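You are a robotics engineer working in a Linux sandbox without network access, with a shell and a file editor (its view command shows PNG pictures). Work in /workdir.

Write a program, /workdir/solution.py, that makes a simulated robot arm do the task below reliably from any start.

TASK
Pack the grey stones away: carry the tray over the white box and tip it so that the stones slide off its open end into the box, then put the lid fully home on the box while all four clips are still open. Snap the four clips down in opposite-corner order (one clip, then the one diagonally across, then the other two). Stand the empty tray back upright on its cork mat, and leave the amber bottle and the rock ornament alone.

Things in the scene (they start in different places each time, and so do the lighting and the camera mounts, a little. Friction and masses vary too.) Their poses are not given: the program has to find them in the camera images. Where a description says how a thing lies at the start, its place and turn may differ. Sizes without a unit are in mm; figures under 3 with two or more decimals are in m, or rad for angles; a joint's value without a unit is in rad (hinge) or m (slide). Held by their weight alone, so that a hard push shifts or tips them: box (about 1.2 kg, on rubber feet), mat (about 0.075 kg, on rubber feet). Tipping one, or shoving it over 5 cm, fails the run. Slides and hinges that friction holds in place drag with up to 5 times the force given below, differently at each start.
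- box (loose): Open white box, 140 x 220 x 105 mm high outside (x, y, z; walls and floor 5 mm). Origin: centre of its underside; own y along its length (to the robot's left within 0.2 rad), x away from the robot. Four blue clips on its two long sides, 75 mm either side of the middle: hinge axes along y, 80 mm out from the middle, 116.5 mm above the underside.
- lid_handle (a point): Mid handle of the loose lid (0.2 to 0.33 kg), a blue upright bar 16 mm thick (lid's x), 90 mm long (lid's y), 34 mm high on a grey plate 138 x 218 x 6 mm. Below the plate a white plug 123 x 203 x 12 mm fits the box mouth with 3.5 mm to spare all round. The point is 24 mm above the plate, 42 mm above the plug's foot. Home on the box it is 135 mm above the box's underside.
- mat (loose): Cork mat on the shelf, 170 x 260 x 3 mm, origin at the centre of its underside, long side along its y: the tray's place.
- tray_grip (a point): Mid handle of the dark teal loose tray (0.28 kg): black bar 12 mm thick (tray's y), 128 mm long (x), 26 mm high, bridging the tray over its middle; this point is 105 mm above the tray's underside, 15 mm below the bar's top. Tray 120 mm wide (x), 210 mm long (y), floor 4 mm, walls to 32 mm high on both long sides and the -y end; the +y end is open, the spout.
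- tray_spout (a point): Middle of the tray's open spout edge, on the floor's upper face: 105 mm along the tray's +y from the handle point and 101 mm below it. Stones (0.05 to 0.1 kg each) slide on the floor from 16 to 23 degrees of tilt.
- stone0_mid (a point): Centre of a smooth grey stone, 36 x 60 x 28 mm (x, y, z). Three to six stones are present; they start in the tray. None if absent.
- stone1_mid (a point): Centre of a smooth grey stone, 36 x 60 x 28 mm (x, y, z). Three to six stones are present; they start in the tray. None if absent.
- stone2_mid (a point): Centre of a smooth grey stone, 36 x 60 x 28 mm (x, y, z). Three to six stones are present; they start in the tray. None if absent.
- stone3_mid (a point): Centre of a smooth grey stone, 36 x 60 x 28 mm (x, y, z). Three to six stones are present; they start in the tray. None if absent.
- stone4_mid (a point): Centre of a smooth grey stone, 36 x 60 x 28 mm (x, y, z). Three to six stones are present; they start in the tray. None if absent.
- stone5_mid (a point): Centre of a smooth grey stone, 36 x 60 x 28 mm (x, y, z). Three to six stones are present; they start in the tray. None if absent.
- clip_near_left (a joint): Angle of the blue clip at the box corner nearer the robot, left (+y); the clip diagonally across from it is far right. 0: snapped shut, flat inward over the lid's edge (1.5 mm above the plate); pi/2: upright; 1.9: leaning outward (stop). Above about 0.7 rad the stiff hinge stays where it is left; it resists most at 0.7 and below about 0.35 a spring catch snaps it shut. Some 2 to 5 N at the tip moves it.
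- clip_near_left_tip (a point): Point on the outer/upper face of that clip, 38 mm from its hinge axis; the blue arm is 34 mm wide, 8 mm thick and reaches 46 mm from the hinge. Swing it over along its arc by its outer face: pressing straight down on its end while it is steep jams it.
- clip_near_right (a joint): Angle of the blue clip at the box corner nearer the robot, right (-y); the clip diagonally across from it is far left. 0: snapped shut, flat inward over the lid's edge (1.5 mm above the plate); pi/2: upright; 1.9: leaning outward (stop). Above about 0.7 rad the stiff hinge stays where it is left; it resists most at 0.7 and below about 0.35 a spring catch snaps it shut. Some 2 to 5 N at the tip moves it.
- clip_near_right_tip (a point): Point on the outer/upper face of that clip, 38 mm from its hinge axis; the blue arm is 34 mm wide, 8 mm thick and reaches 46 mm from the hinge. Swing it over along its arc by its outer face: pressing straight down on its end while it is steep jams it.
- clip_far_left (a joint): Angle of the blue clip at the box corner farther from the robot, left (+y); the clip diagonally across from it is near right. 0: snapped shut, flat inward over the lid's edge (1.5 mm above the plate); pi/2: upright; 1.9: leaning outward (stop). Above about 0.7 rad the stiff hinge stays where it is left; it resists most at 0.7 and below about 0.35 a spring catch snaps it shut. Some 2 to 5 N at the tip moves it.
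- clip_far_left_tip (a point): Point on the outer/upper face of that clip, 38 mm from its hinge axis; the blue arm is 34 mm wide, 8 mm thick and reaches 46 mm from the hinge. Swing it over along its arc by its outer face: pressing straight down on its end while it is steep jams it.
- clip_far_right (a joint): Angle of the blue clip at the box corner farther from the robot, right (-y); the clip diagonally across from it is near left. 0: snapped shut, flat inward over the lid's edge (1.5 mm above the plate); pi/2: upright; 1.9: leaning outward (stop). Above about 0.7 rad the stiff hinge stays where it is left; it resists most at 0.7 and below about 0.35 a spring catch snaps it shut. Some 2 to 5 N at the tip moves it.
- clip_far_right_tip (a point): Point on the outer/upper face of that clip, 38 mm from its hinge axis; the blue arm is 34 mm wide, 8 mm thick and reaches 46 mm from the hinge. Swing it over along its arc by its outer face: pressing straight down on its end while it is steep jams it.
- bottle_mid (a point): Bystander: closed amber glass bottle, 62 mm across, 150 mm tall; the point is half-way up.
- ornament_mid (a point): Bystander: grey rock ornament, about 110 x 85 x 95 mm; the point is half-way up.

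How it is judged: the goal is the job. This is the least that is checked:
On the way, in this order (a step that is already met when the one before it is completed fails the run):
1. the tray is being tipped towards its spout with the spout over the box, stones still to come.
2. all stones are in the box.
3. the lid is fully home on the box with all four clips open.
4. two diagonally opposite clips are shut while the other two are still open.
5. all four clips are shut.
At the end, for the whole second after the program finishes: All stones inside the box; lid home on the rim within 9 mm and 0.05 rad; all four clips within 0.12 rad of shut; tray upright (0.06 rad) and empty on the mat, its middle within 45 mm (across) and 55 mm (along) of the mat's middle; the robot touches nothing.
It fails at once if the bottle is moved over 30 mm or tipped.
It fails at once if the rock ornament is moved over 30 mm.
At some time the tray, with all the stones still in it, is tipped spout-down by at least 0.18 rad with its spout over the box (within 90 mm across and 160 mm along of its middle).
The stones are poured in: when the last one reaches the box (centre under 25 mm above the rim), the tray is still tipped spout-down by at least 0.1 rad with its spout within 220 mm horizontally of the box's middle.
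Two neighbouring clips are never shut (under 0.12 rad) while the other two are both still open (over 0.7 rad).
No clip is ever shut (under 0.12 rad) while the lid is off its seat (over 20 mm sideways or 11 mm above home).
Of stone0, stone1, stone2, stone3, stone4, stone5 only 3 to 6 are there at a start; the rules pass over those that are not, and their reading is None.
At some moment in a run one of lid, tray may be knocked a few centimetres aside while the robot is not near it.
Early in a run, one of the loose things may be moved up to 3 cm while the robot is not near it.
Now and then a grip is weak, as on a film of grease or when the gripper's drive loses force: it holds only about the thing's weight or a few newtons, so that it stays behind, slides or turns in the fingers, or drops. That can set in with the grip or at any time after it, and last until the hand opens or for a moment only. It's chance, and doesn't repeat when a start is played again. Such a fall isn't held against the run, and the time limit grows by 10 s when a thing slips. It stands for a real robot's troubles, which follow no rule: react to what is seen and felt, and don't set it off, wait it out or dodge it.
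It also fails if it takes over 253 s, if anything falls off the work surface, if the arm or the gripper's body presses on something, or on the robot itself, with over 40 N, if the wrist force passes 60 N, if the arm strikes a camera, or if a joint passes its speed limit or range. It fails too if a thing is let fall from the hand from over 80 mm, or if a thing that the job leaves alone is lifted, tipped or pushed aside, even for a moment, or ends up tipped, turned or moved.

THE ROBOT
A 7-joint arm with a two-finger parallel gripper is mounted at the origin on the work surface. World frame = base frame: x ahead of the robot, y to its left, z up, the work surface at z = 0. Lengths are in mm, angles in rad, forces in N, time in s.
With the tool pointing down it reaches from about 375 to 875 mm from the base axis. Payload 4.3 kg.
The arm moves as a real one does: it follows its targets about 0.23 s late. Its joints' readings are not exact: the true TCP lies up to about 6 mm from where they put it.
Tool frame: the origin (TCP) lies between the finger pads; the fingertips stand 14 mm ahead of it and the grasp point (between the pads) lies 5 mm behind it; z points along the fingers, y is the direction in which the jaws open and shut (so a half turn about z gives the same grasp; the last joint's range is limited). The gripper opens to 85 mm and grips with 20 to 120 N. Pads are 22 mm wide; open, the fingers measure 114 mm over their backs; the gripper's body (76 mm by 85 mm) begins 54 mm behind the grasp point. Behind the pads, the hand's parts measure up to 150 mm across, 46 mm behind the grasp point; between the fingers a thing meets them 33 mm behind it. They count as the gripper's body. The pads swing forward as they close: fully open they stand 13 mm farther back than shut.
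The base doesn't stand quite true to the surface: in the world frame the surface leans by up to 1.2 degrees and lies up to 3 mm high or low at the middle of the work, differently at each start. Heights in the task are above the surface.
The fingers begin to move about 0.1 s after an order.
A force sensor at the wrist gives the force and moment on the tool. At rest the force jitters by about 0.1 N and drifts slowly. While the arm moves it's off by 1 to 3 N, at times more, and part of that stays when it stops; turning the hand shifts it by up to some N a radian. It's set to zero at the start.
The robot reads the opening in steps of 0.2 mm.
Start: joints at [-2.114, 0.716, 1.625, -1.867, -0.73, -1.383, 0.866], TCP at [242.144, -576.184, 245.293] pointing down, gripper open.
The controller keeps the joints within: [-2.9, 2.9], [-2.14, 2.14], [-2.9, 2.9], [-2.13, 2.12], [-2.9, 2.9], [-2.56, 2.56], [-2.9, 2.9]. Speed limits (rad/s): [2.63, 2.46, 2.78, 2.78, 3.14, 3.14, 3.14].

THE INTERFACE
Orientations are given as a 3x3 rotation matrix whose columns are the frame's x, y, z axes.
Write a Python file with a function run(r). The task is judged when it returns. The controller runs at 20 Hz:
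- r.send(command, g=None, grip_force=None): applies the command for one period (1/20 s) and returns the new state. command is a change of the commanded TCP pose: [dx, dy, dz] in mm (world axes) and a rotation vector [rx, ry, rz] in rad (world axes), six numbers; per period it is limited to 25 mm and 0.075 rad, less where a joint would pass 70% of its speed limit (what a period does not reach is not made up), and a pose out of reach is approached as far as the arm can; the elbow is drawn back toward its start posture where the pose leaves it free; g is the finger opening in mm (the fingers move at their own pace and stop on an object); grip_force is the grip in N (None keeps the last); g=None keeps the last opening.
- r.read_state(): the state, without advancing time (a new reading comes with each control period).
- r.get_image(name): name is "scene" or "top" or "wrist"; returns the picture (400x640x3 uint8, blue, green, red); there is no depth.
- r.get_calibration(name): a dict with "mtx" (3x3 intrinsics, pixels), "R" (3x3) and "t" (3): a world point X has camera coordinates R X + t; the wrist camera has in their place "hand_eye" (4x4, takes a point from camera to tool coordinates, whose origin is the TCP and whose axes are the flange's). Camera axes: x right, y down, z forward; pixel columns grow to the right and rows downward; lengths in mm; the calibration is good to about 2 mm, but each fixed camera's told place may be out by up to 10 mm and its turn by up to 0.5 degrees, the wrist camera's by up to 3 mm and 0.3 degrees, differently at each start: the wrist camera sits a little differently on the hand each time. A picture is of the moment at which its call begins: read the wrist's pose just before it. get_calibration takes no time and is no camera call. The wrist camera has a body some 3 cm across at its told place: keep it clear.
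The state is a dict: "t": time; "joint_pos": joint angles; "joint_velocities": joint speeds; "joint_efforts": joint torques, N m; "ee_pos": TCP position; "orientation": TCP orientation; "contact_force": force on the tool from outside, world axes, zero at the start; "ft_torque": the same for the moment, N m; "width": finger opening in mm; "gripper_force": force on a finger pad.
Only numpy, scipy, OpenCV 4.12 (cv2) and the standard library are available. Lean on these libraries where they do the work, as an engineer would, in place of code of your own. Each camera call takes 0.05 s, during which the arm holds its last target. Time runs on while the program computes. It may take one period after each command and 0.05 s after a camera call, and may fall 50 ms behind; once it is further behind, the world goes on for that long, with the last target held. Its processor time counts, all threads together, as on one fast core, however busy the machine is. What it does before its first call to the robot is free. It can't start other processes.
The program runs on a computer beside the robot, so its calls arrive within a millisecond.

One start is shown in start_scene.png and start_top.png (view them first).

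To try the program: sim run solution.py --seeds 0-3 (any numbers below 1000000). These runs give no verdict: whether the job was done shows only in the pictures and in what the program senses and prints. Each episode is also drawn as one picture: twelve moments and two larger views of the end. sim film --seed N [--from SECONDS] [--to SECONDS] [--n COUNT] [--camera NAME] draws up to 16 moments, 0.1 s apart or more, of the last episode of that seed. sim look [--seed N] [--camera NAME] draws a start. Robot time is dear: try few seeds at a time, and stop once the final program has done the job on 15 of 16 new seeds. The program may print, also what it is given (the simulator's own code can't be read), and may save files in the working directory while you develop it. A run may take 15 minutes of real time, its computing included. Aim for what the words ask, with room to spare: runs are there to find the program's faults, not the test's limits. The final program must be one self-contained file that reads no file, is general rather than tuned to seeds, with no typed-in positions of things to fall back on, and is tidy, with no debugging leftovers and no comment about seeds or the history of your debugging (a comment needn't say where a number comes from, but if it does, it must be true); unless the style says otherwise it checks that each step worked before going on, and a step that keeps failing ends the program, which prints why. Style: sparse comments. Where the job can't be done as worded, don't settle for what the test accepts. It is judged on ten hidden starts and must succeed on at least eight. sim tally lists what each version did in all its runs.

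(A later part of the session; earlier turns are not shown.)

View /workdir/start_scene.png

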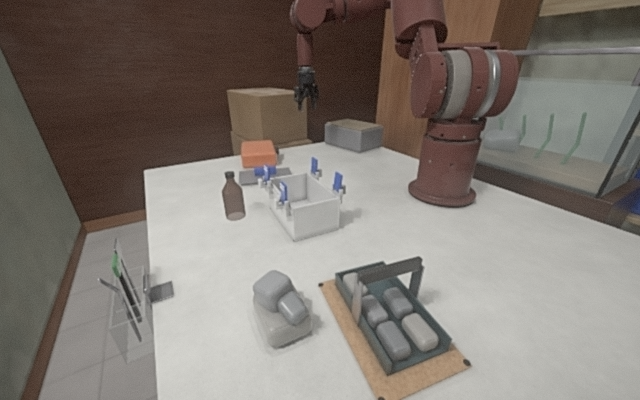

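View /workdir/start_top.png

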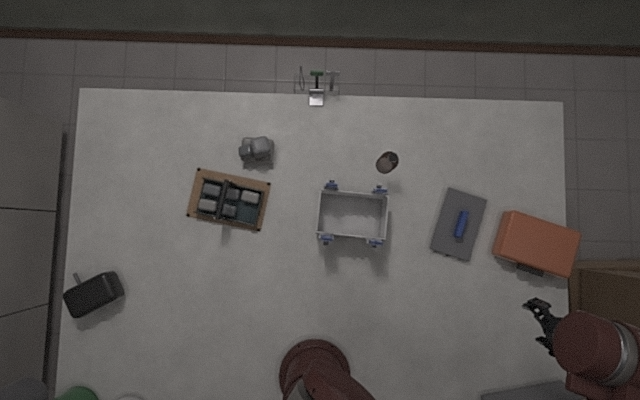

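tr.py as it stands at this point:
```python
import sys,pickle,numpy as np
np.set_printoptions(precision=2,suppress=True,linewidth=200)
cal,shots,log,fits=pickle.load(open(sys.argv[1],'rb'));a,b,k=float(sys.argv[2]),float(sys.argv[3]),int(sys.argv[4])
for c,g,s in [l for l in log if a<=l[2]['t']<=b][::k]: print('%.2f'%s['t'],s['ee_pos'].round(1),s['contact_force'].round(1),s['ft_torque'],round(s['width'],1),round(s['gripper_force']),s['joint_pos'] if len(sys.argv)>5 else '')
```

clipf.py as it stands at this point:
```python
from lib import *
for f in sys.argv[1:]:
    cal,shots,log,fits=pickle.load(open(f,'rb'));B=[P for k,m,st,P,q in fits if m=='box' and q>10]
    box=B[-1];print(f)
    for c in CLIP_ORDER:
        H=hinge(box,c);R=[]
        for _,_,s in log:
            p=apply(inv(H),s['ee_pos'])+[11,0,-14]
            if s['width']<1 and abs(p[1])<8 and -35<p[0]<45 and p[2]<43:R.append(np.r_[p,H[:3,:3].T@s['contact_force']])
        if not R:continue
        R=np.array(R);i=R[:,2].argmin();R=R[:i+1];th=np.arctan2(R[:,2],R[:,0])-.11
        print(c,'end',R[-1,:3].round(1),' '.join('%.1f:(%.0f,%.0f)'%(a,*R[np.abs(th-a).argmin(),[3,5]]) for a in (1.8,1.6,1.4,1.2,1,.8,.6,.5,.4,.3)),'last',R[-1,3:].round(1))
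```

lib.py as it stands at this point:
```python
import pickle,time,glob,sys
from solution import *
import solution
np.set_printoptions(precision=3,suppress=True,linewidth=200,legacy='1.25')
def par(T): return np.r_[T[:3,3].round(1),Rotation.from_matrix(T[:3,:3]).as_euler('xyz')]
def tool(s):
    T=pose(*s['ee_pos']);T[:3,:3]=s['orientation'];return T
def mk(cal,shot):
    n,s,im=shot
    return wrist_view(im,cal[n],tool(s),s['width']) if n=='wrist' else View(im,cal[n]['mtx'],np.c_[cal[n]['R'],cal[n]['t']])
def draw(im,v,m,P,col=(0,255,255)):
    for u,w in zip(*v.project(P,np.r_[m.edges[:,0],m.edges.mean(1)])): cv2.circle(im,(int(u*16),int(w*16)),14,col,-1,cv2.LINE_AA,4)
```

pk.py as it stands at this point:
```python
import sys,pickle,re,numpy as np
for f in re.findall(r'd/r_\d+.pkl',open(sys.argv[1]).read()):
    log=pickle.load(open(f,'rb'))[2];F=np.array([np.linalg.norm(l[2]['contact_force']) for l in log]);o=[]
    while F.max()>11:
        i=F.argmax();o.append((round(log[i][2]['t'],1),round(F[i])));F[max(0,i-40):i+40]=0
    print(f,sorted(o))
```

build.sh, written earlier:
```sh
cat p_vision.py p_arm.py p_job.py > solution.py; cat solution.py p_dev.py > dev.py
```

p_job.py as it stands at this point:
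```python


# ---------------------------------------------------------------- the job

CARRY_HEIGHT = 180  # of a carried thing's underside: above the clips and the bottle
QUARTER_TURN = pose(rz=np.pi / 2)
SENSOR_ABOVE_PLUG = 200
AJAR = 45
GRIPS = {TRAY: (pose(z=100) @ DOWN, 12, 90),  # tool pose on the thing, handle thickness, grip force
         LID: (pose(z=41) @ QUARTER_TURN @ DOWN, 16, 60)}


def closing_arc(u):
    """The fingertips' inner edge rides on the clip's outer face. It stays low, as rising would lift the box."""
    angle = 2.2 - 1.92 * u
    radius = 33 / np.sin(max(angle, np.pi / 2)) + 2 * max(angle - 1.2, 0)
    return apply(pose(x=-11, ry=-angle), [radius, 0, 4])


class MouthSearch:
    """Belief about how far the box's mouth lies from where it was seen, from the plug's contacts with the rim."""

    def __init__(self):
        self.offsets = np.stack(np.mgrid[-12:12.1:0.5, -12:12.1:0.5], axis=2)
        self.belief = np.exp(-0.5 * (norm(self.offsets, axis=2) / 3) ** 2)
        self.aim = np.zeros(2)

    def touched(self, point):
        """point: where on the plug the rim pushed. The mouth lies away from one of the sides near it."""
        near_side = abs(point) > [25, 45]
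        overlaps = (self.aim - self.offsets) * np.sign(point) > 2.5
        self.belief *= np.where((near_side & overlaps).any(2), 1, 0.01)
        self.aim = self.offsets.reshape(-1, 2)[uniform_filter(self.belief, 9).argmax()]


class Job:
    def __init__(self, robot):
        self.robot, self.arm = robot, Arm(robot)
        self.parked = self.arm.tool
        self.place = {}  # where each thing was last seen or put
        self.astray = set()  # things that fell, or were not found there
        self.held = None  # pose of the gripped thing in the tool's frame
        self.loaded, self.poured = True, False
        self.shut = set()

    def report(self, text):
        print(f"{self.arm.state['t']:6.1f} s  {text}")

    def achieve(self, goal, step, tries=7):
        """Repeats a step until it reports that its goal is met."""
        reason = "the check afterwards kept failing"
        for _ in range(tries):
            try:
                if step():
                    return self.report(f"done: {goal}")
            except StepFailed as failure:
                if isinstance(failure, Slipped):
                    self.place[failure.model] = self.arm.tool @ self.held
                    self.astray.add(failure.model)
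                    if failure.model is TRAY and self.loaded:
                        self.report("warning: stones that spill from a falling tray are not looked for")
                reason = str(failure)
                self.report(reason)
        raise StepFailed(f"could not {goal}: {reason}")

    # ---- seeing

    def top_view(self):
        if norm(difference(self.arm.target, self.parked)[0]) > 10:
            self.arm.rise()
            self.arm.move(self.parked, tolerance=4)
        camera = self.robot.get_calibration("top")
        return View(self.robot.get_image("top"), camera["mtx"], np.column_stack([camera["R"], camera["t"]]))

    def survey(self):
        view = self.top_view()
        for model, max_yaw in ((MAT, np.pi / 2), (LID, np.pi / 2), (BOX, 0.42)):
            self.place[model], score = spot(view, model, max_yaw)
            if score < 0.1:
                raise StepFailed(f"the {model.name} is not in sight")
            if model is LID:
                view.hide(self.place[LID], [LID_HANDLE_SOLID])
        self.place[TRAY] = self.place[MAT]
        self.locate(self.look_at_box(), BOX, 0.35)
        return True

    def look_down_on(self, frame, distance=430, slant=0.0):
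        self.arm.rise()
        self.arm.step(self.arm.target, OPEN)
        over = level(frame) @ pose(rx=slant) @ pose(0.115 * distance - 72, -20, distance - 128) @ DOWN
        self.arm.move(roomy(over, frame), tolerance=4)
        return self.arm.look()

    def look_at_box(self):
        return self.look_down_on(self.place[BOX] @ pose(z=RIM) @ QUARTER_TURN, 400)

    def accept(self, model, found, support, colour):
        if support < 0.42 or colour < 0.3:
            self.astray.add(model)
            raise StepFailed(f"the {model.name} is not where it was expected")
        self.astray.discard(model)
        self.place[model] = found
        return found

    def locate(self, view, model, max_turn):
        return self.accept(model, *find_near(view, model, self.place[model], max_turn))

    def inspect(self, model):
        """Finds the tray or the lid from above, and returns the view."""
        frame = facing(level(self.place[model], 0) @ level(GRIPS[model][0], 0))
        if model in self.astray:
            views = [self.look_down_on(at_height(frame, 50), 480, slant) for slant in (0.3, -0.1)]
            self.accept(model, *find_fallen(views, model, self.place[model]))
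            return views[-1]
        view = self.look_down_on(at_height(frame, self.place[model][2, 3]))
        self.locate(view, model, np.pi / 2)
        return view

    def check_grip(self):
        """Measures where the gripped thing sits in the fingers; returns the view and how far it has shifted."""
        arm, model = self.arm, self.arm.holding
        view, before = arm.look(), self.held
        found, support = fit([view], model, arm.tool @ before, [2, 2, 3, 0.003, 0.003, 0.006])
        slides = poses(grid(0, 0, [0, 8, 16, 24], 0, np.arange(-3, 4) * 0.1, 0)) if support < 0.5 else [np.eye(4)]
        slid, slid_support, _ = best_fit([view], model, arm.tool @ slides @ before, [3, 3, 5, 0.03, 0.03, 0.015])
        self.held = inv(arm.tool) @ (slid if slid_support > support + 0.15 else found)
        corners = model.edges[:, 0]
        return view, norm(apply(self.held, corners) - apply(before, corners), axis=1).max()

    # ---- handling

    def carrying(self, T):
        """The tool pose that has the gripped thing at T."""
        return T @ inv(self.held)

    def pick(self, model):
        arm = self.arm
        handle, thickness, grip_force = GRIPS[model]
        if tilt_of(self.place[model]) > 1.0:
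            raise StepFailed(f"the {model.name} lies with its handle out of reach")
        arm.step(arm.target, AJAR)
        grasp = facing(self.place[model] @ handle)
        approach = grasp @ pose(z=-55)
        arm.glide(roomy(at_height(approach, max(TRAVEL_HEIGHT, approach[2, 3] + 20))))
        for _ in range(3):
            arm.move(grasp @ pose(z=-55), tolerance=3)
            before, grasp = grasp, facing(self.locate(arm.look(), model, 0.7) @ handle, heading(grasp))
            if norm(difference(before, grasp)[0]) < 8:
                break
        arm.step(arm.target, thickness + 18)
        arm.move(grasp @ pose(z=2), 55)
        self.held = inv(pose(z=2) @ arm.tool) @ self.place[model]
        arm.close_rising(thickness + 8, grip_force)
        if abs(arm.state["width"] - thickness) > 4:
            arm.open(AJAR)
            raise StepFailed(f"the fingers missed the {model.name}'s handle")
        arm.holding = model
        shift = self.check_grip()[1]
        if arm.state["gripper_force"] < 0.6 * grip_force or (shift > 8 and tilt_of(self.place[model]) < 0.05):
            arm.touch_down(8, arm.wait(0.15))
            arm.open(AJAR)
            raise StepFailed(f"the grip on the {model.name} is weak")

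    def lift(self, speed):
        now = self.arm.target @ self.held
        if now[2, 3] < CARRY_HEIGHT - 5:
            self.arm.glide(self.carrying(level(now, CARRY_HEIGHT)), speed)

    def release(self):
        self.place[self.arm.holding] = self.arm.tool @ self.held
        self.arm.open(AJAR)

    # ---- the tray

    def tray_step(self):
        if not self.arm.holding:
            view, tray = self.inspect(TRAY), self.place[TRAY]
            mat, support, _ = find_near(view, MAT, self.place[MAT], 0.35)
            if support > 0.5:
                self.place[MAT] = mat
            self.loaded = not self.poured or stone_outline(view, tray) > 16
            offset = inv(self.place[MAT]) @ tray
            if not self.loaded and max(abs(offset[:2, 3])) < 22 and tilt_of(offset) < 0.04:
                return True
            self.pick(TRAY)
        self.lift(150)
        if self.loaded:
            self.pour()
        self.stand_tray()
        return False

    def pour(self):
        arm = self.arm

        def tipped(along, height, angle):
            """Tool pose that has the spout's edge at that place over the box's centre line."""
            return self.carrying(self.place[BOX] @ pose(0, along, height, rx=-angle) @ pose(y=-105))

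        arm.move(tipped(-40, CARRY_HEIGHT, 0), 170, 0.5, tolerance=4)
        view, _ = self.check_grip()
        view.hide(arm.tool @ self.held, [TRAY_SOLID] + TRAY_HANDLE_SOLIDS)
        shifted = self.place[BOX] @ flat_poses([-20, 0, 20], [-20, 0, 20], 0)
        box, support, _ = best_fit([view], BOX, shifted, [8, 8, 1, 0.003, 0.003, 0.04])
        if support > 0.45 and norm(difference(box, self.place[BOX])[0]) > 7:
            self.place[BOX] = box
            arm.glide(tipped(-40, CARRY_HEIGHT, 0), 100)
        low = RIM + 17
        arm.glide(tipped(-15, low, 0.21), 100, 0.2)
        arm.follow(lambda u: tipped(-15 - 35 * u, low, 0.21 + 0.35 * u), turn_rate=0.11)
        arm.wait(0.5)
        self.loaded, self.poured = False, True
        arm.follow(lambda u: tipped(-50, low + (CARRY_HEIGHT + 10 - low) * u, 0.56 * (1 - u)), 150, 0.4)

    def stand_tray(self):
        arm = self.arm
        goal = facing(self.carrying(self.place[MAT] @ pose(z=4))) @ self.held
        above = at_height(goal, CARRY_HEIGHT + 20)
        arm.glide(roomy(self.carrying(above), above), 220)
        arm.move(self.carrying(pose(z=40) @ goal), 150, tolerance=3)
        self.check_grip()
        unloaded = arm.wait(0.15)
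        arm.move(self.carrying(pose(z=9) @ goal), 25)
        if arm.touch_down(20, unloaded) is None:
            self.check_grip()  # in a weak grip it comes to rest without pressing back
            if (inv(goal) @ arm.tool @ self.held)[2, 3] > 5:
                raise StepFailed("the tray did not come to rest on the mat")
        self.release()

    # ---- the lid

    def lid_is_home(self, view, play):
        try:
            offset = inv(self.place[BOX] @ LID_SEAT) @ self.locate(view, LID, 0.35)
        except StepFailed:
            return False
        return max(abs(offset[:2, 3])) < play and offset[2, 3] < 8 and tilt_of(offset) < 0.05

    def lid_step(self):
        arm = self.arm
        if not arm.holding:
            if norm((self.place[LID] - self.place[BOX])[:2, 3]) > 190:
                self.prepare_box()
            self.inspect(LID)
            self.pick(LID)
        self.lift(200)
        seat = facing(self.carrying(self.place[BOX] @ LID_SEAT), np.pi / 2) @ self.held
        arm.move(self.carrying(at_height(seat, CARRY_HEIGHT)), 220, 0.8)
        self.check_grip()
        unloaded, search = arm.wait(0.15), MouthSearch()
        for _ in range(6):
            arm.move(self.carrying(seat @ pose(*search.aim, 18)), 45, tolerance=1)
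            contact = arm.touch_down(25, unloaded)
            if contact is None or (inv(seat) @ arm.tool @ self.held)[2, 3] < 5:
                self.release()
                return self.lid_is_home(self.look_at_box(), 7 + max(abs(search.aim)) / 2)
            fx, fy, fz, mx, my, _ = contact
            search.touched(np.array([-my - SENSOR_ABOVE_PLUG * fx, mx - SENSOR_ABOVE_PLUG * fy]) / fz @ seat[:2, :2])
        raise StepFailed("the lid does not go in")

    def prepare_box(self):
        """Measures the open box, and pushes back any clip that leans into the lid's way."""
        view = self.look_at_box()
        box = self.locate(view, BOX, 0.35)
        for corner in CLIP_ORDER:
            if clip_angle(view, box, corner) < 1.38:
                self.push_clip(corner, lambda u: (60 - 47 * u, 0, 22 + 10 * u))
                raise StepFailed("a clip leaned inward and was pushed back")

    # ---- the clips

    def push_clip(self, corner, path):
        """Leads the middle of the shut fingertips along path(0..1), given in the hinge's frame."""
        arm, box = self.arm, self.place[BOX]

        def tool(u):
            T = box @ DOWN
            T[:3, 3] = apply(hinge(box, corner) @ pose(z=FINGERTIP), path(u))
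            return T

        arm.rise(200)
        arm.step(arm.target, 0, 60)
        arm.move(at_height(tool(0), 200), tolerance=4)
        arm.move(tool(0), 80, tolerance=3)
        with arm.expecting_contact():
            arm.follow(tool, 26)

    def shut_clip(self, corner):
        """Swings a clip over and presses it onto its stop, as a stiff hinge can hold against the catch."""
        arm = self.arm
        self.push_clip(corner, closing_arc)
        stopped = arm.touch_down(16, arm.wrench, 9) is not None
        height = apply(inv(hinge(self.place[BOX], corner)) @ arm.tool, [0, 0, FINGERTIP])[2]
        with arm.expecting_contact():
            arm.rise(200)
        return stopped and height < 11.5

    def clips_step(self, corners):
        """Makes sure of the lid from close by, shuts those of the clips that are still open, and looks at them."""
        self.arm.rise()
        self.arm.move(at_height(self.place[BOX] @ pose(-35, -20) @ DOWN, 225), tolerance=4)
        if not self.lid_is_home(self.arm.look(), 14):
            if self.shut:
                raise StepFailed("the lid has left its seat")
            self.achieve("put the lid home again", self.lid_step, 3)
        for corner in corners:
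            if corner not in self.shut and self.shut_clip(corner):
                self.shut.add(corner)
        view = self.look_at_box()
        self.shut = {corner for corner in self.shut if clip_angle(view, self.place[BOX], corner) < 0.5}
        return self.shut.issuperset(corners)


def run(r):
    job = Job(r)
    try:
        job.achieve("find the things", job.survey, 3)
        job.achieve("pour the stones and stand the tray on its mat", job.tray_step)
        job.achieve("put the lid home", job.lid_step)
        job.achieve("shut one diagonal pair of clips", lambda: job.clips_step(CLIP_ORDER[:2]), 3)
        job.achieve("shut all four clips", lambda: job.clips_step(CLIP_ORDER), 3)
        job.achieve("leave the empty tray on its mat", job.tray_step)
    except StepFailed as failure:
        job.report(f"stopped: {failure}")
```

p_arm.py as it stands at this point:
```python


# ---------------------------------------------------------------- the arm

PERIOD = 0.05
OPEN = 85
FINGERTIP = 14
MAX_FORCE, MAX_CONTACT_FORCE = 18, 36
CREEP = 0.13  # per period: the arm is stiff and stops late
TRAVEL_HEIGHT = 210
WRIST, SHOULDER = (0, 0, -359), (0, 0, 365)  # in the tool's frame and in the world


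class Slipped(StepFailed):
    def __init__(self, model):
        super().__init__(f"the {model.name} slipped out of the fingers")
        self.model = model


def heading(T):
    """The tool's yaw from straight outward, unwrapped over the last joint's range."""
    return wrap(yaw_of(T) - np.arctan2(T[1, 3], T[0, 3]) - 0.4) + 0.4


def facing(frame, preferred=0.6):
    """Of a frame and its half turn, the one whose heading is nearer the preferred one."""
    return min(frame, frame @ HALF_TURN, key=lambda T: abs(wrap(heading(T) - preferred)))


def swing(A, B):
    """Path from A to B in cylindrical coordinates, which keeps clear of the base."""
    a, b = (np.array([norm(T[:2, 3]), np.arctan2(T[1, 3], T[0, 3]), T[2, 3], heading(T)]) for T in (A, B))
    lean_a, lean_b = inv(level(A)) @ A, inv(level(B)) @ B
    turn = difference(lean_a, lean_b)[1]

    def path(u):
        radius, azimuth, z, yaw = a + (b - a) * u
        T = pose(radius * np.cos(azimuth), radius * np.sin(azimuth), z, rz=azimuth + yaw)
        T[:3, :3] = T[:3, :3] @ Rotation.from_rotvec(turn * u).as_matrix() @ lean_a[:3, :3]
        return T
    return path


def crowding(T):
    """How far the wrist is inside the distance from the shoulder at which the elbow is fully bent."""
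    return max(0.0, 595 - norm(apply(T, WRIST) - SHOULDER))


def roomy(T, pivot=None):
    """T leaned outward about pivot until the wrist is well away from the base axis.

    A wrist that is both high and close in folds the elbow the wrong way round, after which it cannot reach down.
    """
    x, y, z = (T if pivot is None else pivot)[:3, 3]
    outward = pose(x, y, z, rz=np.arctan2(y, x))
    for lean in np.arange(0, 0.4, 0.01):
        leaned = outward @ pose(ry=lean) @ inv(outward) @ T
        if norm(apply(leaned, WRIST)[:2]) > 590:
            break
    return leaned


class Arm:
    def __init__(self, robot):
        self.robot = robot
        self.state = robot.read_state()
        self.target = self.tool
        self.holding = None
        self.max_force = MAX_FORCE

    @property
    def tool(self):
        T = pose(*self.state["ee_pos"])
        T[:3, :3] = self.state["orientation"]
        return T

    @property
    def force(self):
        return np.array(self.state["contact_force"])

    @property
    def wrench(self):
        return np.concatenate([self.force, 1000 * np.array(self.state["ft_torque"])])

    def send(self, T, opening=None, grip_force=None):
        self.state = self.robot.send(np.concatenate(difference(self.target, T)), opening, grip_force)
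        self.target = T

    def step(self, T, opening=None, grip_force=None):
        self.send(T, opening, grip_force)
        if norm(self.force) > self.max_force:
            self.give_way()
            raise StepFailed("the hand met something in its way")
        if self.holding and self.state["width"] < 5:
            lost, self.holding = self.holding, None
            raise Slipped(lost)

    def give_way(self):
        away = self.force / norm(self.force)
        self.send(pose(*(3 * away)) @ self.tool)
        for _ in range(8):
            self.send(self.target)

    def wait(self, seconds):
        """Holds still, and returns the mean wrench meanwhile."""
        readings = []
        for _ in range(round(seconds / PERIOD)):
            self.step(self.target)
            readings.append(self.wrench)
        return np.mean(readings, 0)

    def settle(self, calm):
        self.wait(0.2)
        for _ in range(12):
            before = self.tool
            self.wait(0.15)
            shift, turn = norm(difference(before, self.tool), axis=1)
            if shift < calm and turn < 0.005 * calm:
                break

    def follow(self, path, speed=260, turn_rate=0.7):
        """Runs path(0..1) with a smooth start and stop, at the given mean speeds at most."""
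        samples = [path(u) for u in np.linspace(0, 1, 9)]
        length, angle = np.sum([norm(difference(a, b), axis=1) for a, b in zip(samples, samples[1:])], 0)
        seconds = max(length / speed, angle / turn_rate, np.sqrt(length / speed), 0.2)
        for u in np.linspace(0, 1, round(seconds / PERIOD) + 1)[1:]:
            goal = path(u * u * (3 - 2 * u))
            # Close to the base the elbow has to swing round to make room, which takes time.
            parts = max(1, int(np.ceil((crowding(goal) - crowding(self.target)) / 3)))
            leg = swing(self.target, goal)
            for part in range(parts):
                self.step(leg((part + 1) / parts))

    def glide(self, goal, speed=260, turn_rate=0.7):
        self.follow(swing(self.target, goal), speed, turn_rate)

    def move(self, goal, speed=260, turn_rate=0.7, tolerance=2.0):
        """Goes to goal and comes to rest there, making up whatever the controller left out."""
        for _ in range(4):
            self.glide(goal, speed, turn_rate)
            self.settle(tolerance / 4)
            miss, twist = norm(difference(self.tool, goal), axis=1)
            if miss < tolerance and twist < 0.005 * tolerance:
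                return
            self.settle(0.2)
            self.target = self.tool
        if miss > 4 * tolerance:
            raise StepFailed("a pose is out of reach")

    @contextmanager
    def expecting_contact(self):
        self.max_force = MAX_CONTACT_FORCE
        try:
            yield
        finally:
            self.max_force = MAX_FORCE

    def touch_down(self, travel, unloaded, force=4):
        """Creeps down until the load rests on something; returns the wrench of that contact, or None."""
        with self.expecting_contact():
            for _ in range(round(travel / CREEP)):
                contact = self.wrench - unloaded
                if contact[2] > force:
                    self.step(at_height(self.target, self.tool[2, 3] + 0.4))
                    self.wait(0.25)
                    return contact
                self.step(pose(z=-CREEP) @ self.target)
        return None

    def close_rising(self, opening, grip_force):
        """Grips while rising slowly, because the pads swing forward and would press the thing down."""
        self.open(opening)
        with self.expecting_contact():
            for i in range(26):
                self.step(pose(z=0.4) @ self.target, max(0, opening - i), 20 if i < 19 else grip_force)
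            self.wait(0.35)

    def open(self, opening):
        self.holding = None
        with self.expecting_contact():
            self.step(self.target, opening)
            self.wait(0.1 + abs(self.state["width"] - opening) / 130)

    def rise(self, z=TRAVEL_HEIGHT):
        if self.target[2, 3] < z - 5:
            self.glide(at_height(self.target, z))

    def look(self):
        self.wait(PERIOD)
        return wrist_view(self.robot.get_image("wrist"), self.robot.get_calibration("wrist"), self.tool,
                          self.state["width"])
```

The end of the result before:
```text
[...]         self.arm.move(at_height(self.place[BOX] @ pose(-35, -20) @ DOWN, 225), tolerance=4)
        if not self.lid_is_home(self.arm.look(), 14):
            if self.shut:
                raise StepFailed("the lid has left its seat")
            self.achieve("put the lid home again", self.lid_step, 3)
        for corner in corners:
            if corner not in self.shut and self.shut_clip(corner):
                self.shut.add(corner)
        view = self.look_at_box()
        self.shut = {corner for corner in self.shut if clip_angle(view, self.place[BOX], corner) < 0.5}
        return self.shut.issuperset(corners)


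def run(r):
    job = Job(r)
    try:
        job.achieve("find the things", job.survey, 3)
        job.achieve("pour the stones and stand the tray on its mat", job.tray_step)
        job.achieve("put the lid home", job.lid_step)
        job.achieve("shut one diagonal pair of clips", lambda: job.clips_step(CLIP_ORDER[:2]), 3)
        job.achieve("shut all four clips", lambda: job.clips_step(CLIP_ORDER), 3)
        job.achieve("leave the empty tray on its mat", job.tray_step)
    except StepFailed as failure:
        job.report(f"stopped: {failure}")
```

```bash
cd /workdir; python3 tr.py d/r_13961.pkl 10.2 13.4 2; python3 clipf.py d/r_33991.pkl d/r_2140.pkl d/r_30833.pkl d/r_23882.pkl; sim film --seed 7 --from 10.6 --to 13.2 --n 8 --camera scene
```

```text
10.20 [ 680.9 -125.6  163.5] [-0.5 -0.1 -0.4] [-0.    0.01  0.  ] 0.0 0 
10.30 [ 680.1 -125.9  163.4] [-0.   0.4  0. ] [ 0.01 -0.01  0.  ] 0.0 0 
10.40 [ 678.  -126.   162.8] [-0.6 -0.9  0.7] [0.   0.01 0.  ] 0.0 0 
10.50 [ 674.8 -126.3  161.9] [ 0.1 -0.3  0.1] [ 0.02 -0.   -0.  ] 0.0 0 
10.60 [ 671.8 -126.9  162.1] [-0.2 -0.2 -0. ] [-0.    0.01  0.  ] 0.0 0 
10.70 [ 669.6 -126.5  163.4] [-0.9  0.6  0.1] [ 0.   -0.01 -0.  ] 0.0 0 
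10.80 [ 666.1 -125.7  164.4] [-1.   0.1 -0.2] [0.01 0.   0.  ] 0.0 0 
10.90 [ 662.9 -125.2  165. ] [ 2.9 -0.7 -1.8] [-0.2  -0.58  0.01] 0.0 2 
11.00 [ 659.3 -124.8  165.1] [ 4.5 -0.8 -1.8] [-0.31 -0.66  0.01] 0.0 2 
11.10 [ 655.5 -124.3  164.9] [ 3.1 -1.1 -2.4] [-0.3  -0.62  0.01] 0.0 2 
11.20 [ 652.  -123.8  164.7] [ 2.4 -1.3 -1. ] [-0.29 -0.61  0.01] 0.0 2 
11.30 [ 648.9 -123.5  164.4] [ 3.9 -2.2  1.6] [-0.36 -0.8  -0.  ] -0.0 2 
11.40 [ 646.4 -123.2  164.1] [ 6.1 -2.6  6.1] [-0.5 -1.1  0. ] -0.0 3 
11.50 [ 644.3 -123.   163.6] [ 6.5 -2.4  6.7] [-0.43 -1.1  -0.  ] -0.0 3 
11.60 [ 642.4 -122.8  163.1] [ 6.5 -2.5  6.5] [-0.35 -1.11 -0.02] -0.0 3 
11.70 [ 640.9 -122.6  162.5] [ 6.4 -1.8  6.3] [-0.33 -1.13 -0.01] -0.0 3 
11.80 [ 640.3 -122.3  163. ] [ 2.9 -3.6 -2.1] [-0.53 -0.57  0.01] -0.0 2 
11.90 [ 638.8 -120.6  166.8] [ 2.   0.3 -3.1] [-0.27 -0.52  0.  ] -0.0 1 
12.00 [ 635.7 -120.3  177.3] [ 1.2 -0.  -3.4] [-0.11 -0.43 -0.01] -0.0 1 
12.10 [ 637.9 -120.9  193.5] [-0.3  0.7 -0.4] [ 0.01  0.01 -0.01] 0.0 0 
12.20 [ 641.4 -121.9  206.7] [0.5 0.3 1. ] [-0.   -0.02 -0.  ] 6.0 0 
12.30 [ 641.4 -122.9  211.1] [0.2 0.1 0.5] [-0.01 -0.01  0.  ] 20.8 0 
12.40 [ 639.6 -123.2  211.8] [-0.6  0.2 -0.2] [-0.01  0.02 -0.  ] 35.8 0 
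12.50 [ 638.6 -122.1  214.3] [-1.3 -0.1 -0.2] [-0.01  0.01  0.01] 50.7 0 
12.60 [ 637.9 -119.8  218.5] [ 0.4 -0.6 -1.7] [-0.   -0.    0.01] 65.3 0 
12.70 [ 636.8 -117.4  223.7] [-1.3  0.2  0. ] [-0.01 -0.    0.  ] 78.9 0 
12.80 [ 635.  -115.2  230.1] [-0.  -0.4  0. ] [-0.01  0.   -0.01] 85.1 0 
12.90 [ 633.  -112.6  238.2] [-1.   0.9  0.8] [-0.01  0.01  0.  ] 85.1 0 
13.00 [ 630.5 -109.7  247.4] [ 0.4  0.4 -0.2] [-0.01  0.01  0.  ] 85.1 0 
13.10 [ 627.5 -106.4  257.2] [ 0.3 -0.2  0.9] [-0.01  0.    0.  ] 85.1 0 
13.20 [ 623.9 -102.9  267.2] [-0.4 -0.7 -1.3] [-0.01  0.01 -0.  ] 85.1 0 
13.30 [619.9 -99.3 277.4] [ 1.1 -0.3 -1.2] [-0.01 -0.    0.  ] 85.1 0 
13.40 [615.4 -95.6 287.5] [-1.6 -1.7 -0.9] [-0.  0. -0.] 85.1 0 
d/r_33991.pkl
(-1, 1) end [30.4 -0.1  4.4] 1.8:(-3,3) 1.6:(-3,3) 1.4:(-2,5) 1.2:(-2,5) 1.0:(-1,6) 0.8:(0,6) 0.6:(-0,11) 0.5:(3,9) 0.4:(3,7) 0.3:(-1,3) last [-2.6  2.6 21. ]
(1, -1) end [31.5  2.5  5.3] 1.8:(-0,0) 1.6:(-4,-3) 1.4:(-5,-3) 1.2:(-6,9) 1.0:(-4,9) 0.8:(-2,10) 0.6:(0,17) 0.5:(1,12) 0.4:(3,13) 0.3:(4,10) last [ 8.6  1.5 26.1]
(-1, -1) end [30.4 -0.1  4.6] 1.8:(-1,2) 1.6:(-2,-0) 1.4:(-3,-0) 1.2:(-2,-1) 1.0:(-2,0) 0.8:(-1,7) 0.6:(-4,4) 0.5:(-3,1) 0.4:(-2,1) 0.3:(-1,1) last [-2.4  1.6 16. ]
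(1, 1) end [30.2 -0.2  5.6] 1.8:(-0,0) 1.6:(-5,2) 1.4:(-4,6) 1.2:(-3,8) 1.0:(-2,7) 0.8:(-3,5) 0.6:(-3,8) 0.5:(-1,8) 0.4:(1,9) 0.3:(2,6) last [ 4.3  0.2 21. ]
d/r_2140.pkl
(-1, 1) end [30.6  0.1  0.6] 1.8:(-5,5) 1.6:(-5,4) 1.4:(-4,5) 1.2:(-2,6) 1.0:(-2,6) 0.8:(-1,6) 0.6:(-0,12) 0.5:(3,13) 0.4:(3,9) 0.3:(2,7) last [-2.9  0.8 24.2]
(1, -1) end [30.1  2.3  3.4] 1.8:(0,-0) 1.6:(1,-1) 1.4:(-5,3) 1.2:(-4,8) 1.0:(-2,9) 0.8:(-1,9) 0.6:(1,13) 0.5:(1,11) 0.4:(2,10) 0.3:(4,9) last [10.1 -1.8 22.9]
(-1, -1) end [30.6  0.   0.9] 1.8:(-0,-0) 1.6:(-5,2) 1.4:(-4,3) 1.2:(-3,3) 1.0:(-3,5) 0.8:(-1,8) 0.6:(0,12) 0.5:(1,10) 0.4:(3,10) 0.3:(3,8) last [-0.8  0.5 22.4]
(1, 1) end [30.4 -0.1  3.4] 1.8:(-2,-2) 1.6:(-2,-2) 1.4:(-2,3) 1.2:(-3,5) 1.0:(-1,5) 0.8:(-2,5) 0.6:(-0,9) 0.5:(-2,6) 0.4:(-2,4) 0.3:(3,5) last [ 4.  -0.2 17.2]
d/r_30833.pkl
(-1, 1) end [30.7 -0.1  4.7] 1.8:(1,0) 1.6:(-3,3) 1.4:(-3,4) 1.2:(-3,6) 1.0:(-1,6) 0.8:(-0,7) 0.6:(-1,13) 0.5:(3,9) 0.4:(4,8) 0.3:(3,6) last [-3.6  2.  22.1]
(1, -1) end [30.4  0.2  5. ] 1.8:(-1,-1) 1.6:(-3,0) 1.4:(-2,3) 1.2:(-1,3) 1.0:(-2,1) 0.8:(-3,4) 0.6:(-2,1) 0.5:(-3,2) 0.4:(-2,2) 0.3:(-0,1) last [ 3.8 -1.1 16.6]
(-1, -1) end [30.7 -0.3  2.5] 1.8:(0,0) 1.6:(-4,5) 1.4:(-5,6) 1.2:(-3,7) 1.0:(-2,8) 0.8:(-1,8) 0.6:(1,13) 0.5:(2,13) 0.4:(4,11) 0.3:(3,8) last [ 0.3  2.7 24.2]
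(1, 1) end [30.7  0.4  7.6] 1.8:(0,0) 1.6:(-7,-0) 1.4:(-7,2) 1.2:(-6,6) 1.0:(-4,7) 0.8:(-7,6) 0.6:(-5,9) 0.5:(-3,7) 0.4:(-4,6) 0.3:(1,7) last [ 8.7 -4.4 21.4]
d/r_23882.pkl
(-1, 1) end [30.4  0.   3.6] 1.8:(-0,-1) 1.6:(-0,1) 1.4:(-3,3) 1.2:(-2,3) 1.0:(-1,4) 0.8:(-2,3) 0.6:(-1,9) 0.5:(1,8) 0.4:(1,7) 0.3:(1,5) last [-5.8  0.2 22. ]
(1, -1) end [30.7  0.2  5.1] 1.8:(-1,0) 1.6:(-1,0) 1.4:(-4,2) 1.2:(-4,3) 1.0:(-4,2) 0.8:(-6,2) 0.6:(-7,5) 0.5:(-7,3) 0.4:(-5,3) 0.3:(2,5) last [ 6.9  0.9 18.3]
(-1, -1) end [32.9  0.   3.8] 1.8:(0,-1) 1.6:(-6,6) 1.4:(-5,8) 1.2:(-5,9) 1.0:(-3,8) 0.8:(-2,8) 0.6:(2,14) 0.5:(4,13) 0.4:(3,11) 0.3:(4,9) last [ 0.7  0.4 24.6]
(1, 1) end [30.6  0.1  4.4] 1.8:(-5,-2) 1.6:(-6,2) 1.4:(-6,1) 1.2:(-7,-1) 1.0:(-7,0) 0.8:(-6,3) 0.6:(-8,6) 0.5:(-5,6) 0.4:(-4,7) 0.3:(3,8) last [ 6.7  2.7 23.8]
picture: /workdir/pics/part_1_7.png
```

```bash
cd /workdir; python3 - <<'E'
s=open('p_job.py').read()
a=s.index('def closing_arc');b=s.index('class MouthSearch')
s=s[:a]+'''def closing_arc(u):
    """The fingertips' inner edge slides down the clip's outer face, so that friction holds the box in place."""
    angle = 2.2 - 1.92 * u
    radius = np.interp(angle, [0.28, 1.1, 1.57, 2.2], [28, 32, 35.5, 42.5]) / np.sin(max(angle, np.pi / 2))
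    return apply(pose(x=-11, ry=-angle), [radius, 0, 4])


'''+s[b:]
s=s.replace('''        self.shut = set()
''','''        self.lid_on_seat = None
        self.touch_offset = 0.0  # how much higher the lid is felt than seen
        self.shut = set()
''',1)
a=s.index('    def lid_is_home');b=s.index('    def lid_step')
s=s[:a]+'''    def seated_lid(self, view, play):
        """The lid's pose relative to its seat, or None if it is not seen there."""
        try:
            offset = inv(self.place[BOX] @ LID_SEAT) @ self.locate(view, LID, 0.35)
        except StepFailed:
            return None
        return offset if max(abs(offset[:2, 3])) < play and offset[2, 3] < 8 and tilt_of(offset) < 0.05 else None

'''+s[b:]
s=s.replace('''                return self.lid_is_home(self.look_at_box(), 7 + max(abs(search.aim)) / 2)
''','''                self.lid_on_seat = self.seated_lid(self.look_at_box(), 7 + max(abs(search.aim)) / 2)
                return self.lid_on_seat is not None and self.press_lid()
''')
s=s.replace('''    def prepare_box(self):''','''    def press_lid(self):
        """Presses on the handle with shut fingers; tells whether the lid is as low as it should be."""
        arm = self.arm
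        if not self.follow_box(self.look_closely(), 14):
            return False
        top = self.place[BOX] @ LID_SEAT @ pose(z=LID_TOP + FINGERTIP) @ DOWN
        arm.glide(pose(z=25) @ top, 100)
        arm.move(pose(z=10) @ top, 30)
        touched = arm.touch_down(19, arm.wait(0.15)) is not None
        self.touch_offset = arm.tool[2, 3] - top[2, 3]
        arm.lift_off()
        return touched and self.touch_offset < 7

    def follow_box(self, view, play):
        """Updates the box's place from the lid on it; tells whether the lid is still there."""
        offset = self.seated_lid(view, play)
        if offset is not None:
            self.place[BOX] = self.place[BOX] @ level(offset, 0) @ inv(level(self.lid_on_seat, 0))
        return offset is not None

    def prepare_box(self):''')
s=s.replace('''    def accept(self''','''    def look_closely(self):
        """The lidded box from just above it, with the fingers shut."""
        self.arm.rise()
        self.arm.step(self.arm.target, 0, 60)
        self.arm.move(at_height(self.place[BOX] @ pose(-35, -20) @ DOWN, 225), tolerance=4)
        return self.arm.look()

    def accept(self''')
s=s.replace("arm.follow(tool, 26)","arm.follow(tool, 15)")
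s=s.replace("hinge(box, corner) @ pose(z=FINGERTIP)","hinge(box, corner) @ pose(z=FINGERTIP + self.touch_offset)")
s=s.replace('''        arm.rise(200)
        arm.step(arm.target, 0, 60)
        arm.move(at_height(tool(0), 200), tolerance=4)''','''        arm.rise()
        arm.step(arm.target, 0, 60)
        arm.move(at_height(tool(0), 200), tolerance=4)''')
s=s.replace('''        with arm.expecting_contact():
            arm.rise(200)
        return stopped and height < 11.5''','''        arm.lift_off()
        return stopped and height - self.touch_offset < 10''')
a=s.index('    def clips_step');b=s.index('def run')
s=s[:a]+'''    def clips_step(self, corners):
        """Shuts those of the clips that are still open, in order, and looks at them."""
        for corner in corners:
            if corner not in self.shut:
                if not self.follow_box(self.look_closely(), 35):
                    raise StepFailed("the lid has left its seat")
                if not self.shut_clip(corner):
                    raise StepFailed("a clip did not reach its stop")
                self.shut.add(corner)
        view = self.look_at_box()
        self.follow_box(view, 35)
        self.shut = {corner for corner in self.shut if clip_angle(view, self.place[BOX], corner) < 0.5}
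        return self.shut.issuperset(corners)


'''+s[b:]
s=s.replace("arm.touch_down(16, arm.wrench, 9)","arm.touch_down(13, arm.wrench, 9)")
open('p_job.py','w').write(s)
s=open('p_arm.py').read()
s=s.replace('''    def rise(self, z=TRAVEL_HEIGHT):
        if self.target[2, 3] < z - 5:
            self.glide(at_height(self.target, z))
''','''    def rise(self):
        if self.target[2, 3] < TRAVEL_HEIGHT - 5:
            self.glide(at_height(self.target, TRAVEL_HEIGHT))

    def lift_off(self):
        with self.expecting_contact():
            self.rise()
''')
open('p_arm.py','w').write(s)
E
sh build.sh; python3 -c "
from lib import *
print(np.array([closing_arc(u)+[11,0,0] for u in np.linspace(0,1,11)])[:,[0,2]].round(1).T)"; sim run dev.py --seeds 7,9,23 > o.txt; grep -v ' fit\|tray \[\|mat \[' o.txt; python3 pk.py o.txt; F=$(grep -o 'd/r_[0-9]*.pkl' o.txt); python3 clipf.py $F;
```

```text
[[-34.2 -22.5 -13.4  -5.9   0.8   6.9  12.4  17.2  21.1  24.   25.8]
 [ 40.1  38.7  37.3  35.9  34.7  32.6  29.5  25.9  21.6  16.7  11.6]]
seed 7: ran (138.95 s, 3.55 s of it while the program computed)
  peaks (forces smoothed over 0.04 s; joint_speed as a share of its limit): {'wrist_N': 28.86, 'joint_speed': 0.47}
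  printed:
    d/r_13961.pkl
       loc 1 4.8 box [568.8   -40.5     0.1     0.001  -0.002  -0.089] 0.69 0.95
       4.8 s  done: find the things
       loc 5 16.9 box [565.8   -35.      0.2     0.001  -0.002  -0.087] 0.69 0.48
       touch after 6.9 [-0.8 -1.1  4.2 88.1 81.2 41. ]
       stones 0
      33.9 s  done: pour the stones and stand the tray on its mat
       loc 8 37.1 box [568.1   -39.9    -0.5     0.003   0.     -0.089] 0.73 0.96
      clip 1.65  clip 1.75  clip 1.60  clip 1.50   loc 9 39.8 lid [423.2   257.7     2.1    -0.008  -0.003  -1.033] 0.73 1.0
       loc 10 43.4 lid [422.6   260.6     1.4     0.01   -0.008  -1.032] 0.67 0.71
       touch after 16.6 [  -1.    -0.7    4.1  221.1 -137.    15.8]
       loc 13 62.0 lid [569.    -42.8    91.9     0.012  -0.007  -0.086] 0.72 1.0
       loc 14 65.0 lid [569.    -38.4    92.5     0.014  -0.005  -0.087] 0.79 1.0
       touch after 9.6 [ -2.5   0.8   8.6 196.  447.   10.6]
      71.6 s  done: put the lid home
       loc 15 72.8 lid [569.    -38.4    92.5     0.014  -0.005  -0.088] 0.79 1.0
       touch after 9.6 [  -5.6    2.7   11.2  674.3 1211.4   12. ]
       loc 16 87.4 lid [568.8   -37.7    92.4     0.018  -0.001  -0.087] 0.73 1.0
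       touch after 7.7 [  -5.6   -3.7   10.3 -650.8  997.3   15.9]
       loc 17 102.3 lid [570.9   -43.9    92.8     0.008  -0.01   -0.084] 0.69 1.0
      clip 0.30  clip 0.00 102.3 s  done: shut one diagonal pair of clips
       loc 18 105.3 lid [569.3   -39.     93.1     0.014  -0.004  -0.086] 0.74 1.0
       touch after 11.0 [ -2.9  -0.7  10.6 -39.3 661.7 -24.5]
       loc 19 120.4 lid [568.9   -37.7    92.5     0.015  -0.     -0.089] 0.72 1.0
       touch after 7.3 [ -0.3   1.3  10.5 287.8 -66.1  -4.5]
       loc 20 134.6 lid [570.8   -44.     93.8     0.006  -0.006  -0.086] 0.68 1.0
      clip 0.15  clip 0.10  clip 0.00  clip 0.00 134.6 s  done: shut all four clips
       stones 0
     137.2 s  done: leave the empty tray on its mat
seed 9: ran (167.19 s, 4.74 s of it while the program computed)
  peaks (forces smoothed over 0.04 s; joint_speed as a share of its limit): {'wrist_N': 26.13, 'joint_speed': 0.43}
  printed:
    d/r_32177.pkl
       loc 1 5.1 box [560.3   -78.9     0.6    -0.008   0.002   0.129] 0.77 0.98
       5.1 s  done: find the things
       loc 5 19.8 box [556.8   -78.7     0.3    -0.008   0.003   0.13 ] 0.73 0.52
       touch after 10.4 [   1.6    0.6    6.1  -78.9 -165.4    0.2]
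       stones 1
       touch after 8.5 [   2.1   -1.     5.6  -37.2 -138.8    9.9]
       stones 0
      59.4 s  done: pour the stones and stand the tray on its mat
       loc 12 62.6 box [559.4   -78.3    -0.5    -0.007   0.002   0.129] 0.84 0.98
      clip 1.70  clip 1.75  clip 1.75  clip 1.55   loc 13 66.2 lid [ 538.    -320.      -1.6     -0.011   -0.003   -1.556] 0.59 1.0
       loc 14 68.5 lid [ 543.4   -319.9     -0.2     -0.002   -0.006   -1.559] 0.62 0.71
       touch after 17.3 [  0.4  -0.7   4.8 195.3 167.3  -3.4]
       loc 17 88.2 lid [558.8   -77.6    95.5     0.002   0.007   0.128] 0.65 1.0
       loc 18 91.2 lid [556.2   -77.3    90.2    -0.007   0.018   0.127] 0.6 1.0
       touch after 10.3 [ -1.2   0.7   5.6 131.4 346.7  -6.4]
      98.1 s  done: put the lid home
       loc 19 99.3 lid [556.3   -77.5    90.7    -0.003   0.018   0.129] 0.68 1.0
       touch after 9.2 [  -6.4    1.3    9.7  175.6 1304.2  -16.3]
       loc 20 113.9 lid [557.7   -76.5    92.5    -0.008   0.002   0.127] 0.59 1.0
       touch after 8.2 [  -4.    -2.     9.9 -362.8  729.5   -2.7]
       loc 21 129.1 lid [560.4   -78.2    96.3     0.004   0.003   0.129] 0.63 1.0
      clip 0.10  clip 0.00 129.1 s  done: shut one diagonal pair of clips
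       loc 22 132.2 lid [556.4   -77.7    90.5    -0.008   0.016   0.128] 0.57 1.0
       touch after 9.6 [  -6.6    7.7   10.3 1491.9 1417.1    9.7]
       loc 23 146.9 lid [556.2   -76.4    90.4    -0.009   0.021   0.13 ] 0.62 1.0
       touch after 11.6 [  -2.7   -1.9    9.3 -313.7  563.3  -10.1]
       loc 24 162.1 lid [560.3   -78.9    95.2    -0.005   0.004   0.126] 0.61 1.0
      clip 0.05  clip 0.10  clip 0.05  clip 0.00 162.1 s  done: shut all four clips
       stones 0
     165.4 s  done: leave the empty tray on its mat
seed 23: ran (167.36 s, 4.26 s of it while the program computed)
  peaks (forces smoothed over 0.04 s; joint_speed as a share of its limit): {'wrist_N': 27.56, 'joint_speed': 0.48}
  printed:
    d/r_2140.pkl
       loc 1 4.9 box [545.     -8.3     5.4    -0.006  -0.005  -0.139] 0.74 0.89
       4.9 s  done: find the things
       loc 5 18.6 box [539.9    -4.1     4.2    -0.007  -0.006  -0.139] 0.73 0.5
       touch after 9.3 [ -2.3   1.6   7.2 209.5 301.2  18.1]
       stones 0
       touch after 8.2 [  0.2   2.2   5.4  80.2  36.2 -27.5]
       stones 0
      58.4 s  done: pour the stones and stand the tray on its mat
       loc 12 61.6 box [544.1    -7.6     4.6    -0.007  -0.003  -0.139] 0.81 0.89
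      clip 1.85  clip 1.50  clip 1.60  clip 1.75   loc 13 64.7 lid [416.4   470.2    -2.9    -0.003  -0.013  -1.355] 0.67 1.0
       loc 14 67.4 lid [417.3   472.1    -2.      0.009  -0.012  -1.353] 0.73 0.71
       touch after 17.9 [-1.   0.4  4.7  6.8  4.5  2.6]
       loc 17 87.7 lid [543.6    -7.1   103.2     0.008   0.004  -0.139] 0.7 1.0
       loc 18 91.1 lid [541.1    -5.5    96.4    -0.011   0.006  -0.139] 0.75 1.0
       touch after 12.1 [-0.3  0.4 13.1 -8.7 56.2  2.7]
      98.7 s  done: put the lid home
       loc 19 100.0 lid [541.9    -5.5    96.4    -0.014  -0.005  -0.139] 0.77 1.0
       touch after 10.2 [  -4.5    4.2   10.7  828.  1095.2    4.7]
       loc 20 114.5 lid [541.4    -4.5    96.3    -0.009   0.002  -0.141] 0.78 1.0
       touch after 10.2 [  -6.1   -0.6   10.2  -95.9 1082.1   20.8]
       loc 21 130.1 lid [545.    -10.1    97.1    -0.011  -0.011  -0.139] 0.68 1.0
      clip 0.05  clip 0.00 130.1 s  done: shut one diagonal pair of clips
       loc 22 133.4 lid [541.     -5.7    96.6    -0.012  -0.     -0.143] 0.76 1.0
       touch after 10.1 [ -4.1  -0.4   9.9  -3.3 842.4   3.6]
       loc 23 148.0 lid [540.8    -4.4    96.1    -0.009   0.001  -0.144] 0.75 1.0
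       touch after 7.9 [ -2.2   2.8  10.6 481.2 293.9 -28. ]
       loc 24 162.4 lid [545.2   -10.2    97.5    -0.011  -0.011  -0.143] 0.67 1.0
      clip 0.25  clip 0.00  clip 0.00  clip 0.00 162.4 s  done: shut all four clips
       stones 0
     165.6 s  done: leave the empty tray on its mat
seed 7 drawn, picture: /workdir/pics/film_36_7.png
seed 9 drawn, picture: /workdir/pics/film_36_9.png
seed 23 drawn, picture: /workdir/pics/film_36_23.png
3 run
d/r_13961.pkl [(71.2, 15), (80.4, 20), (85.7, 29), (94.3, 19), (96.7, 12), (98.7, 26), (118.3, 19), (127.5, 16), (131.1, 21)]
d/r_32177.pkl [(37.1, 19), (97.5, 15), (107.5, 15), (111.9, 23), (120.9, 17), (123.0, 13), (125.5, 25), (139.5, 17), (144.9, 26), (153.9, 14), (158.8, 23)]
d/r_2140.pkl [(34.6, 13), (85.0, 18), (98.4, 18), (107.4, 18), (112.2, 28), (121.5, 18), (123.7, 12), (126.7, 27), (141.2, 17), (146.1, 27), (154.8, 12), (158.9, 20)]
d/r_13961.pkl
(-1, 1) end [28.6  4.5  4.5] 1.8:(-0,1) 1.6:(-5,2) 1.4:(-6,7) 1.2:(-5,8) 1.0:(-3,9) 0.8:(-1,10) 0.6:(1,15) 0.5:(2,14) 0.4:(4,13) 0.3:(4,10) last [-4.   2.5 28.7]
(1, -1) end [26.1 -5.1  5.7] 1.8:(0,0) 1.6:(-6,5) 1.4:(-5,8) 1.2:(-4,10) 1.0:(-3,9) 0.8:(-1,12) 0.6:(1,14) 0.5:(3,14) 0.4:(5,12) 0.3:(6,10) last [10.1  2.8 23.6]
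(-1, -1) end [26.   3.6  2.5] 1.8:(-1,-0) 1.6:(-2,2) 1.4:(-1,1) 1.2:(-1,1) 1.0:(-1,2) 0.8:(-0,3) 0.6:(0,8) 0.5:(1,5) 0.4:(1,4) 0.3:(-1,1) last [-4.2  1.9 18.4]
(1, 1) end [25.6 -5.2  7.9] 1.8:(-0,-0) 1.6:(-0,-0) 1.4:(-4,6) 1.2:(-2,6) 1.0:(-1,6) 0.8:(1,12) 0.6:(4,10) 0.5:(4,8) 0.4:(3,6) 0.3:(1,3) last [ 5.3 -2.3 20.1]
d/r_32177.pkl
(-1, 1) end [23.4  0.2  3.9] 1.8:(-0,0) 1.6:(-3,3) 1.4:(-4,3) 1.2:(-2,5) 1.0:(-2,5) 0.8:(-1,6) 0.6:(2,15) 0.5:(2,10) 0.4:(3,7) 0.3:(2,5) last [-3.6  3.2 22.6]
(1, -1) end [26.1 -1.   4.6] 1.8:(0,-1) 1.6:(-5,6) 1.4:(-5,7) 1.2:(-4,9) 1.0:(-2,8) 0.8:(-0,11) 0.6:(4,16) 0.5:(4,14) 0.4:(5,12) 0.3:(6,10) last [ 9.7  0.3 23.4]
(-1, -1) end [26.3 -0.1  4.1] 1.8:(-6,3) 1.6:(-6,5) 1.4:(-5,7) 1.2:(-4,8) 1.0:(-3,9) 0.8:(-1,12) 0.6:(0,15) 0.5:(3,13) 0.4:(4,11) 0.3:(3,8) last [-2.4  5.5 25.1]
(1, 1) end [28.1 -1.6  4.4] 1.8:(-0,-0) 1.6:(0,-0) 1.4:(-2,4) 1.2:(-2,6) 1.0:(-1,6) 0.8:(0,8) 0.6:(1,10) 0.5:(4,10) 0.4:(3,7) 0.3:(2,5) last [ 7.7 -0.2 20.8]
d/r_2140.pkl
(-1, 1) end [23.9  1.4  0.6] 1.8:(-5,5) 1.6:(-5,4) 1.4:(-4,6) 1.2:(-3,6) 1.0:(-2,7) 0.8:(-1,8) 0.6:(2,15) 0.5:(1,13) 0.4:(3,12) 0.3:(2,9) last [-3.1 -0.2 26.8]
(1, -1) end [27.6 -0.3  3.5] 1.8:(-0,1) 1.6:(0,-1) 1.4:(-5,-4) 1.2:(-4,8) 1.0:(-2,9) 0.8:(-1,9) 0.6:(-0,14) 0.5:(3,15) 0.4:(4,13) 0.3:(4,10) last [10.3 -2.6 25.1]
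(-1, -1) end [23.   1.4  0.8] 1.8:(-0,-0) 1.6:(-4,5) 1.4:(-4,6) 1.2:(-2,8) 1.0:(-1,8) 0.8:(-0,11) 0.6:(3,15) 0.5:(2,13) 0.4:(4,12) 0.3:(4,10) last [-0.7 -0.6 26.3]
(1, 1) end [28.5 -2.1  3.4] 1.8:(-1,-1) 1.6:(-3,3) 1.4:(-3,5) 1.2:(-2,6) 1.0:(-1,6) 0.8:(-0,7) 0.6:(1,12) 0.5:(3,10) 0.4:(3,8) 0.3:(2,5) last [ 5.3  0.9 18.9]
```

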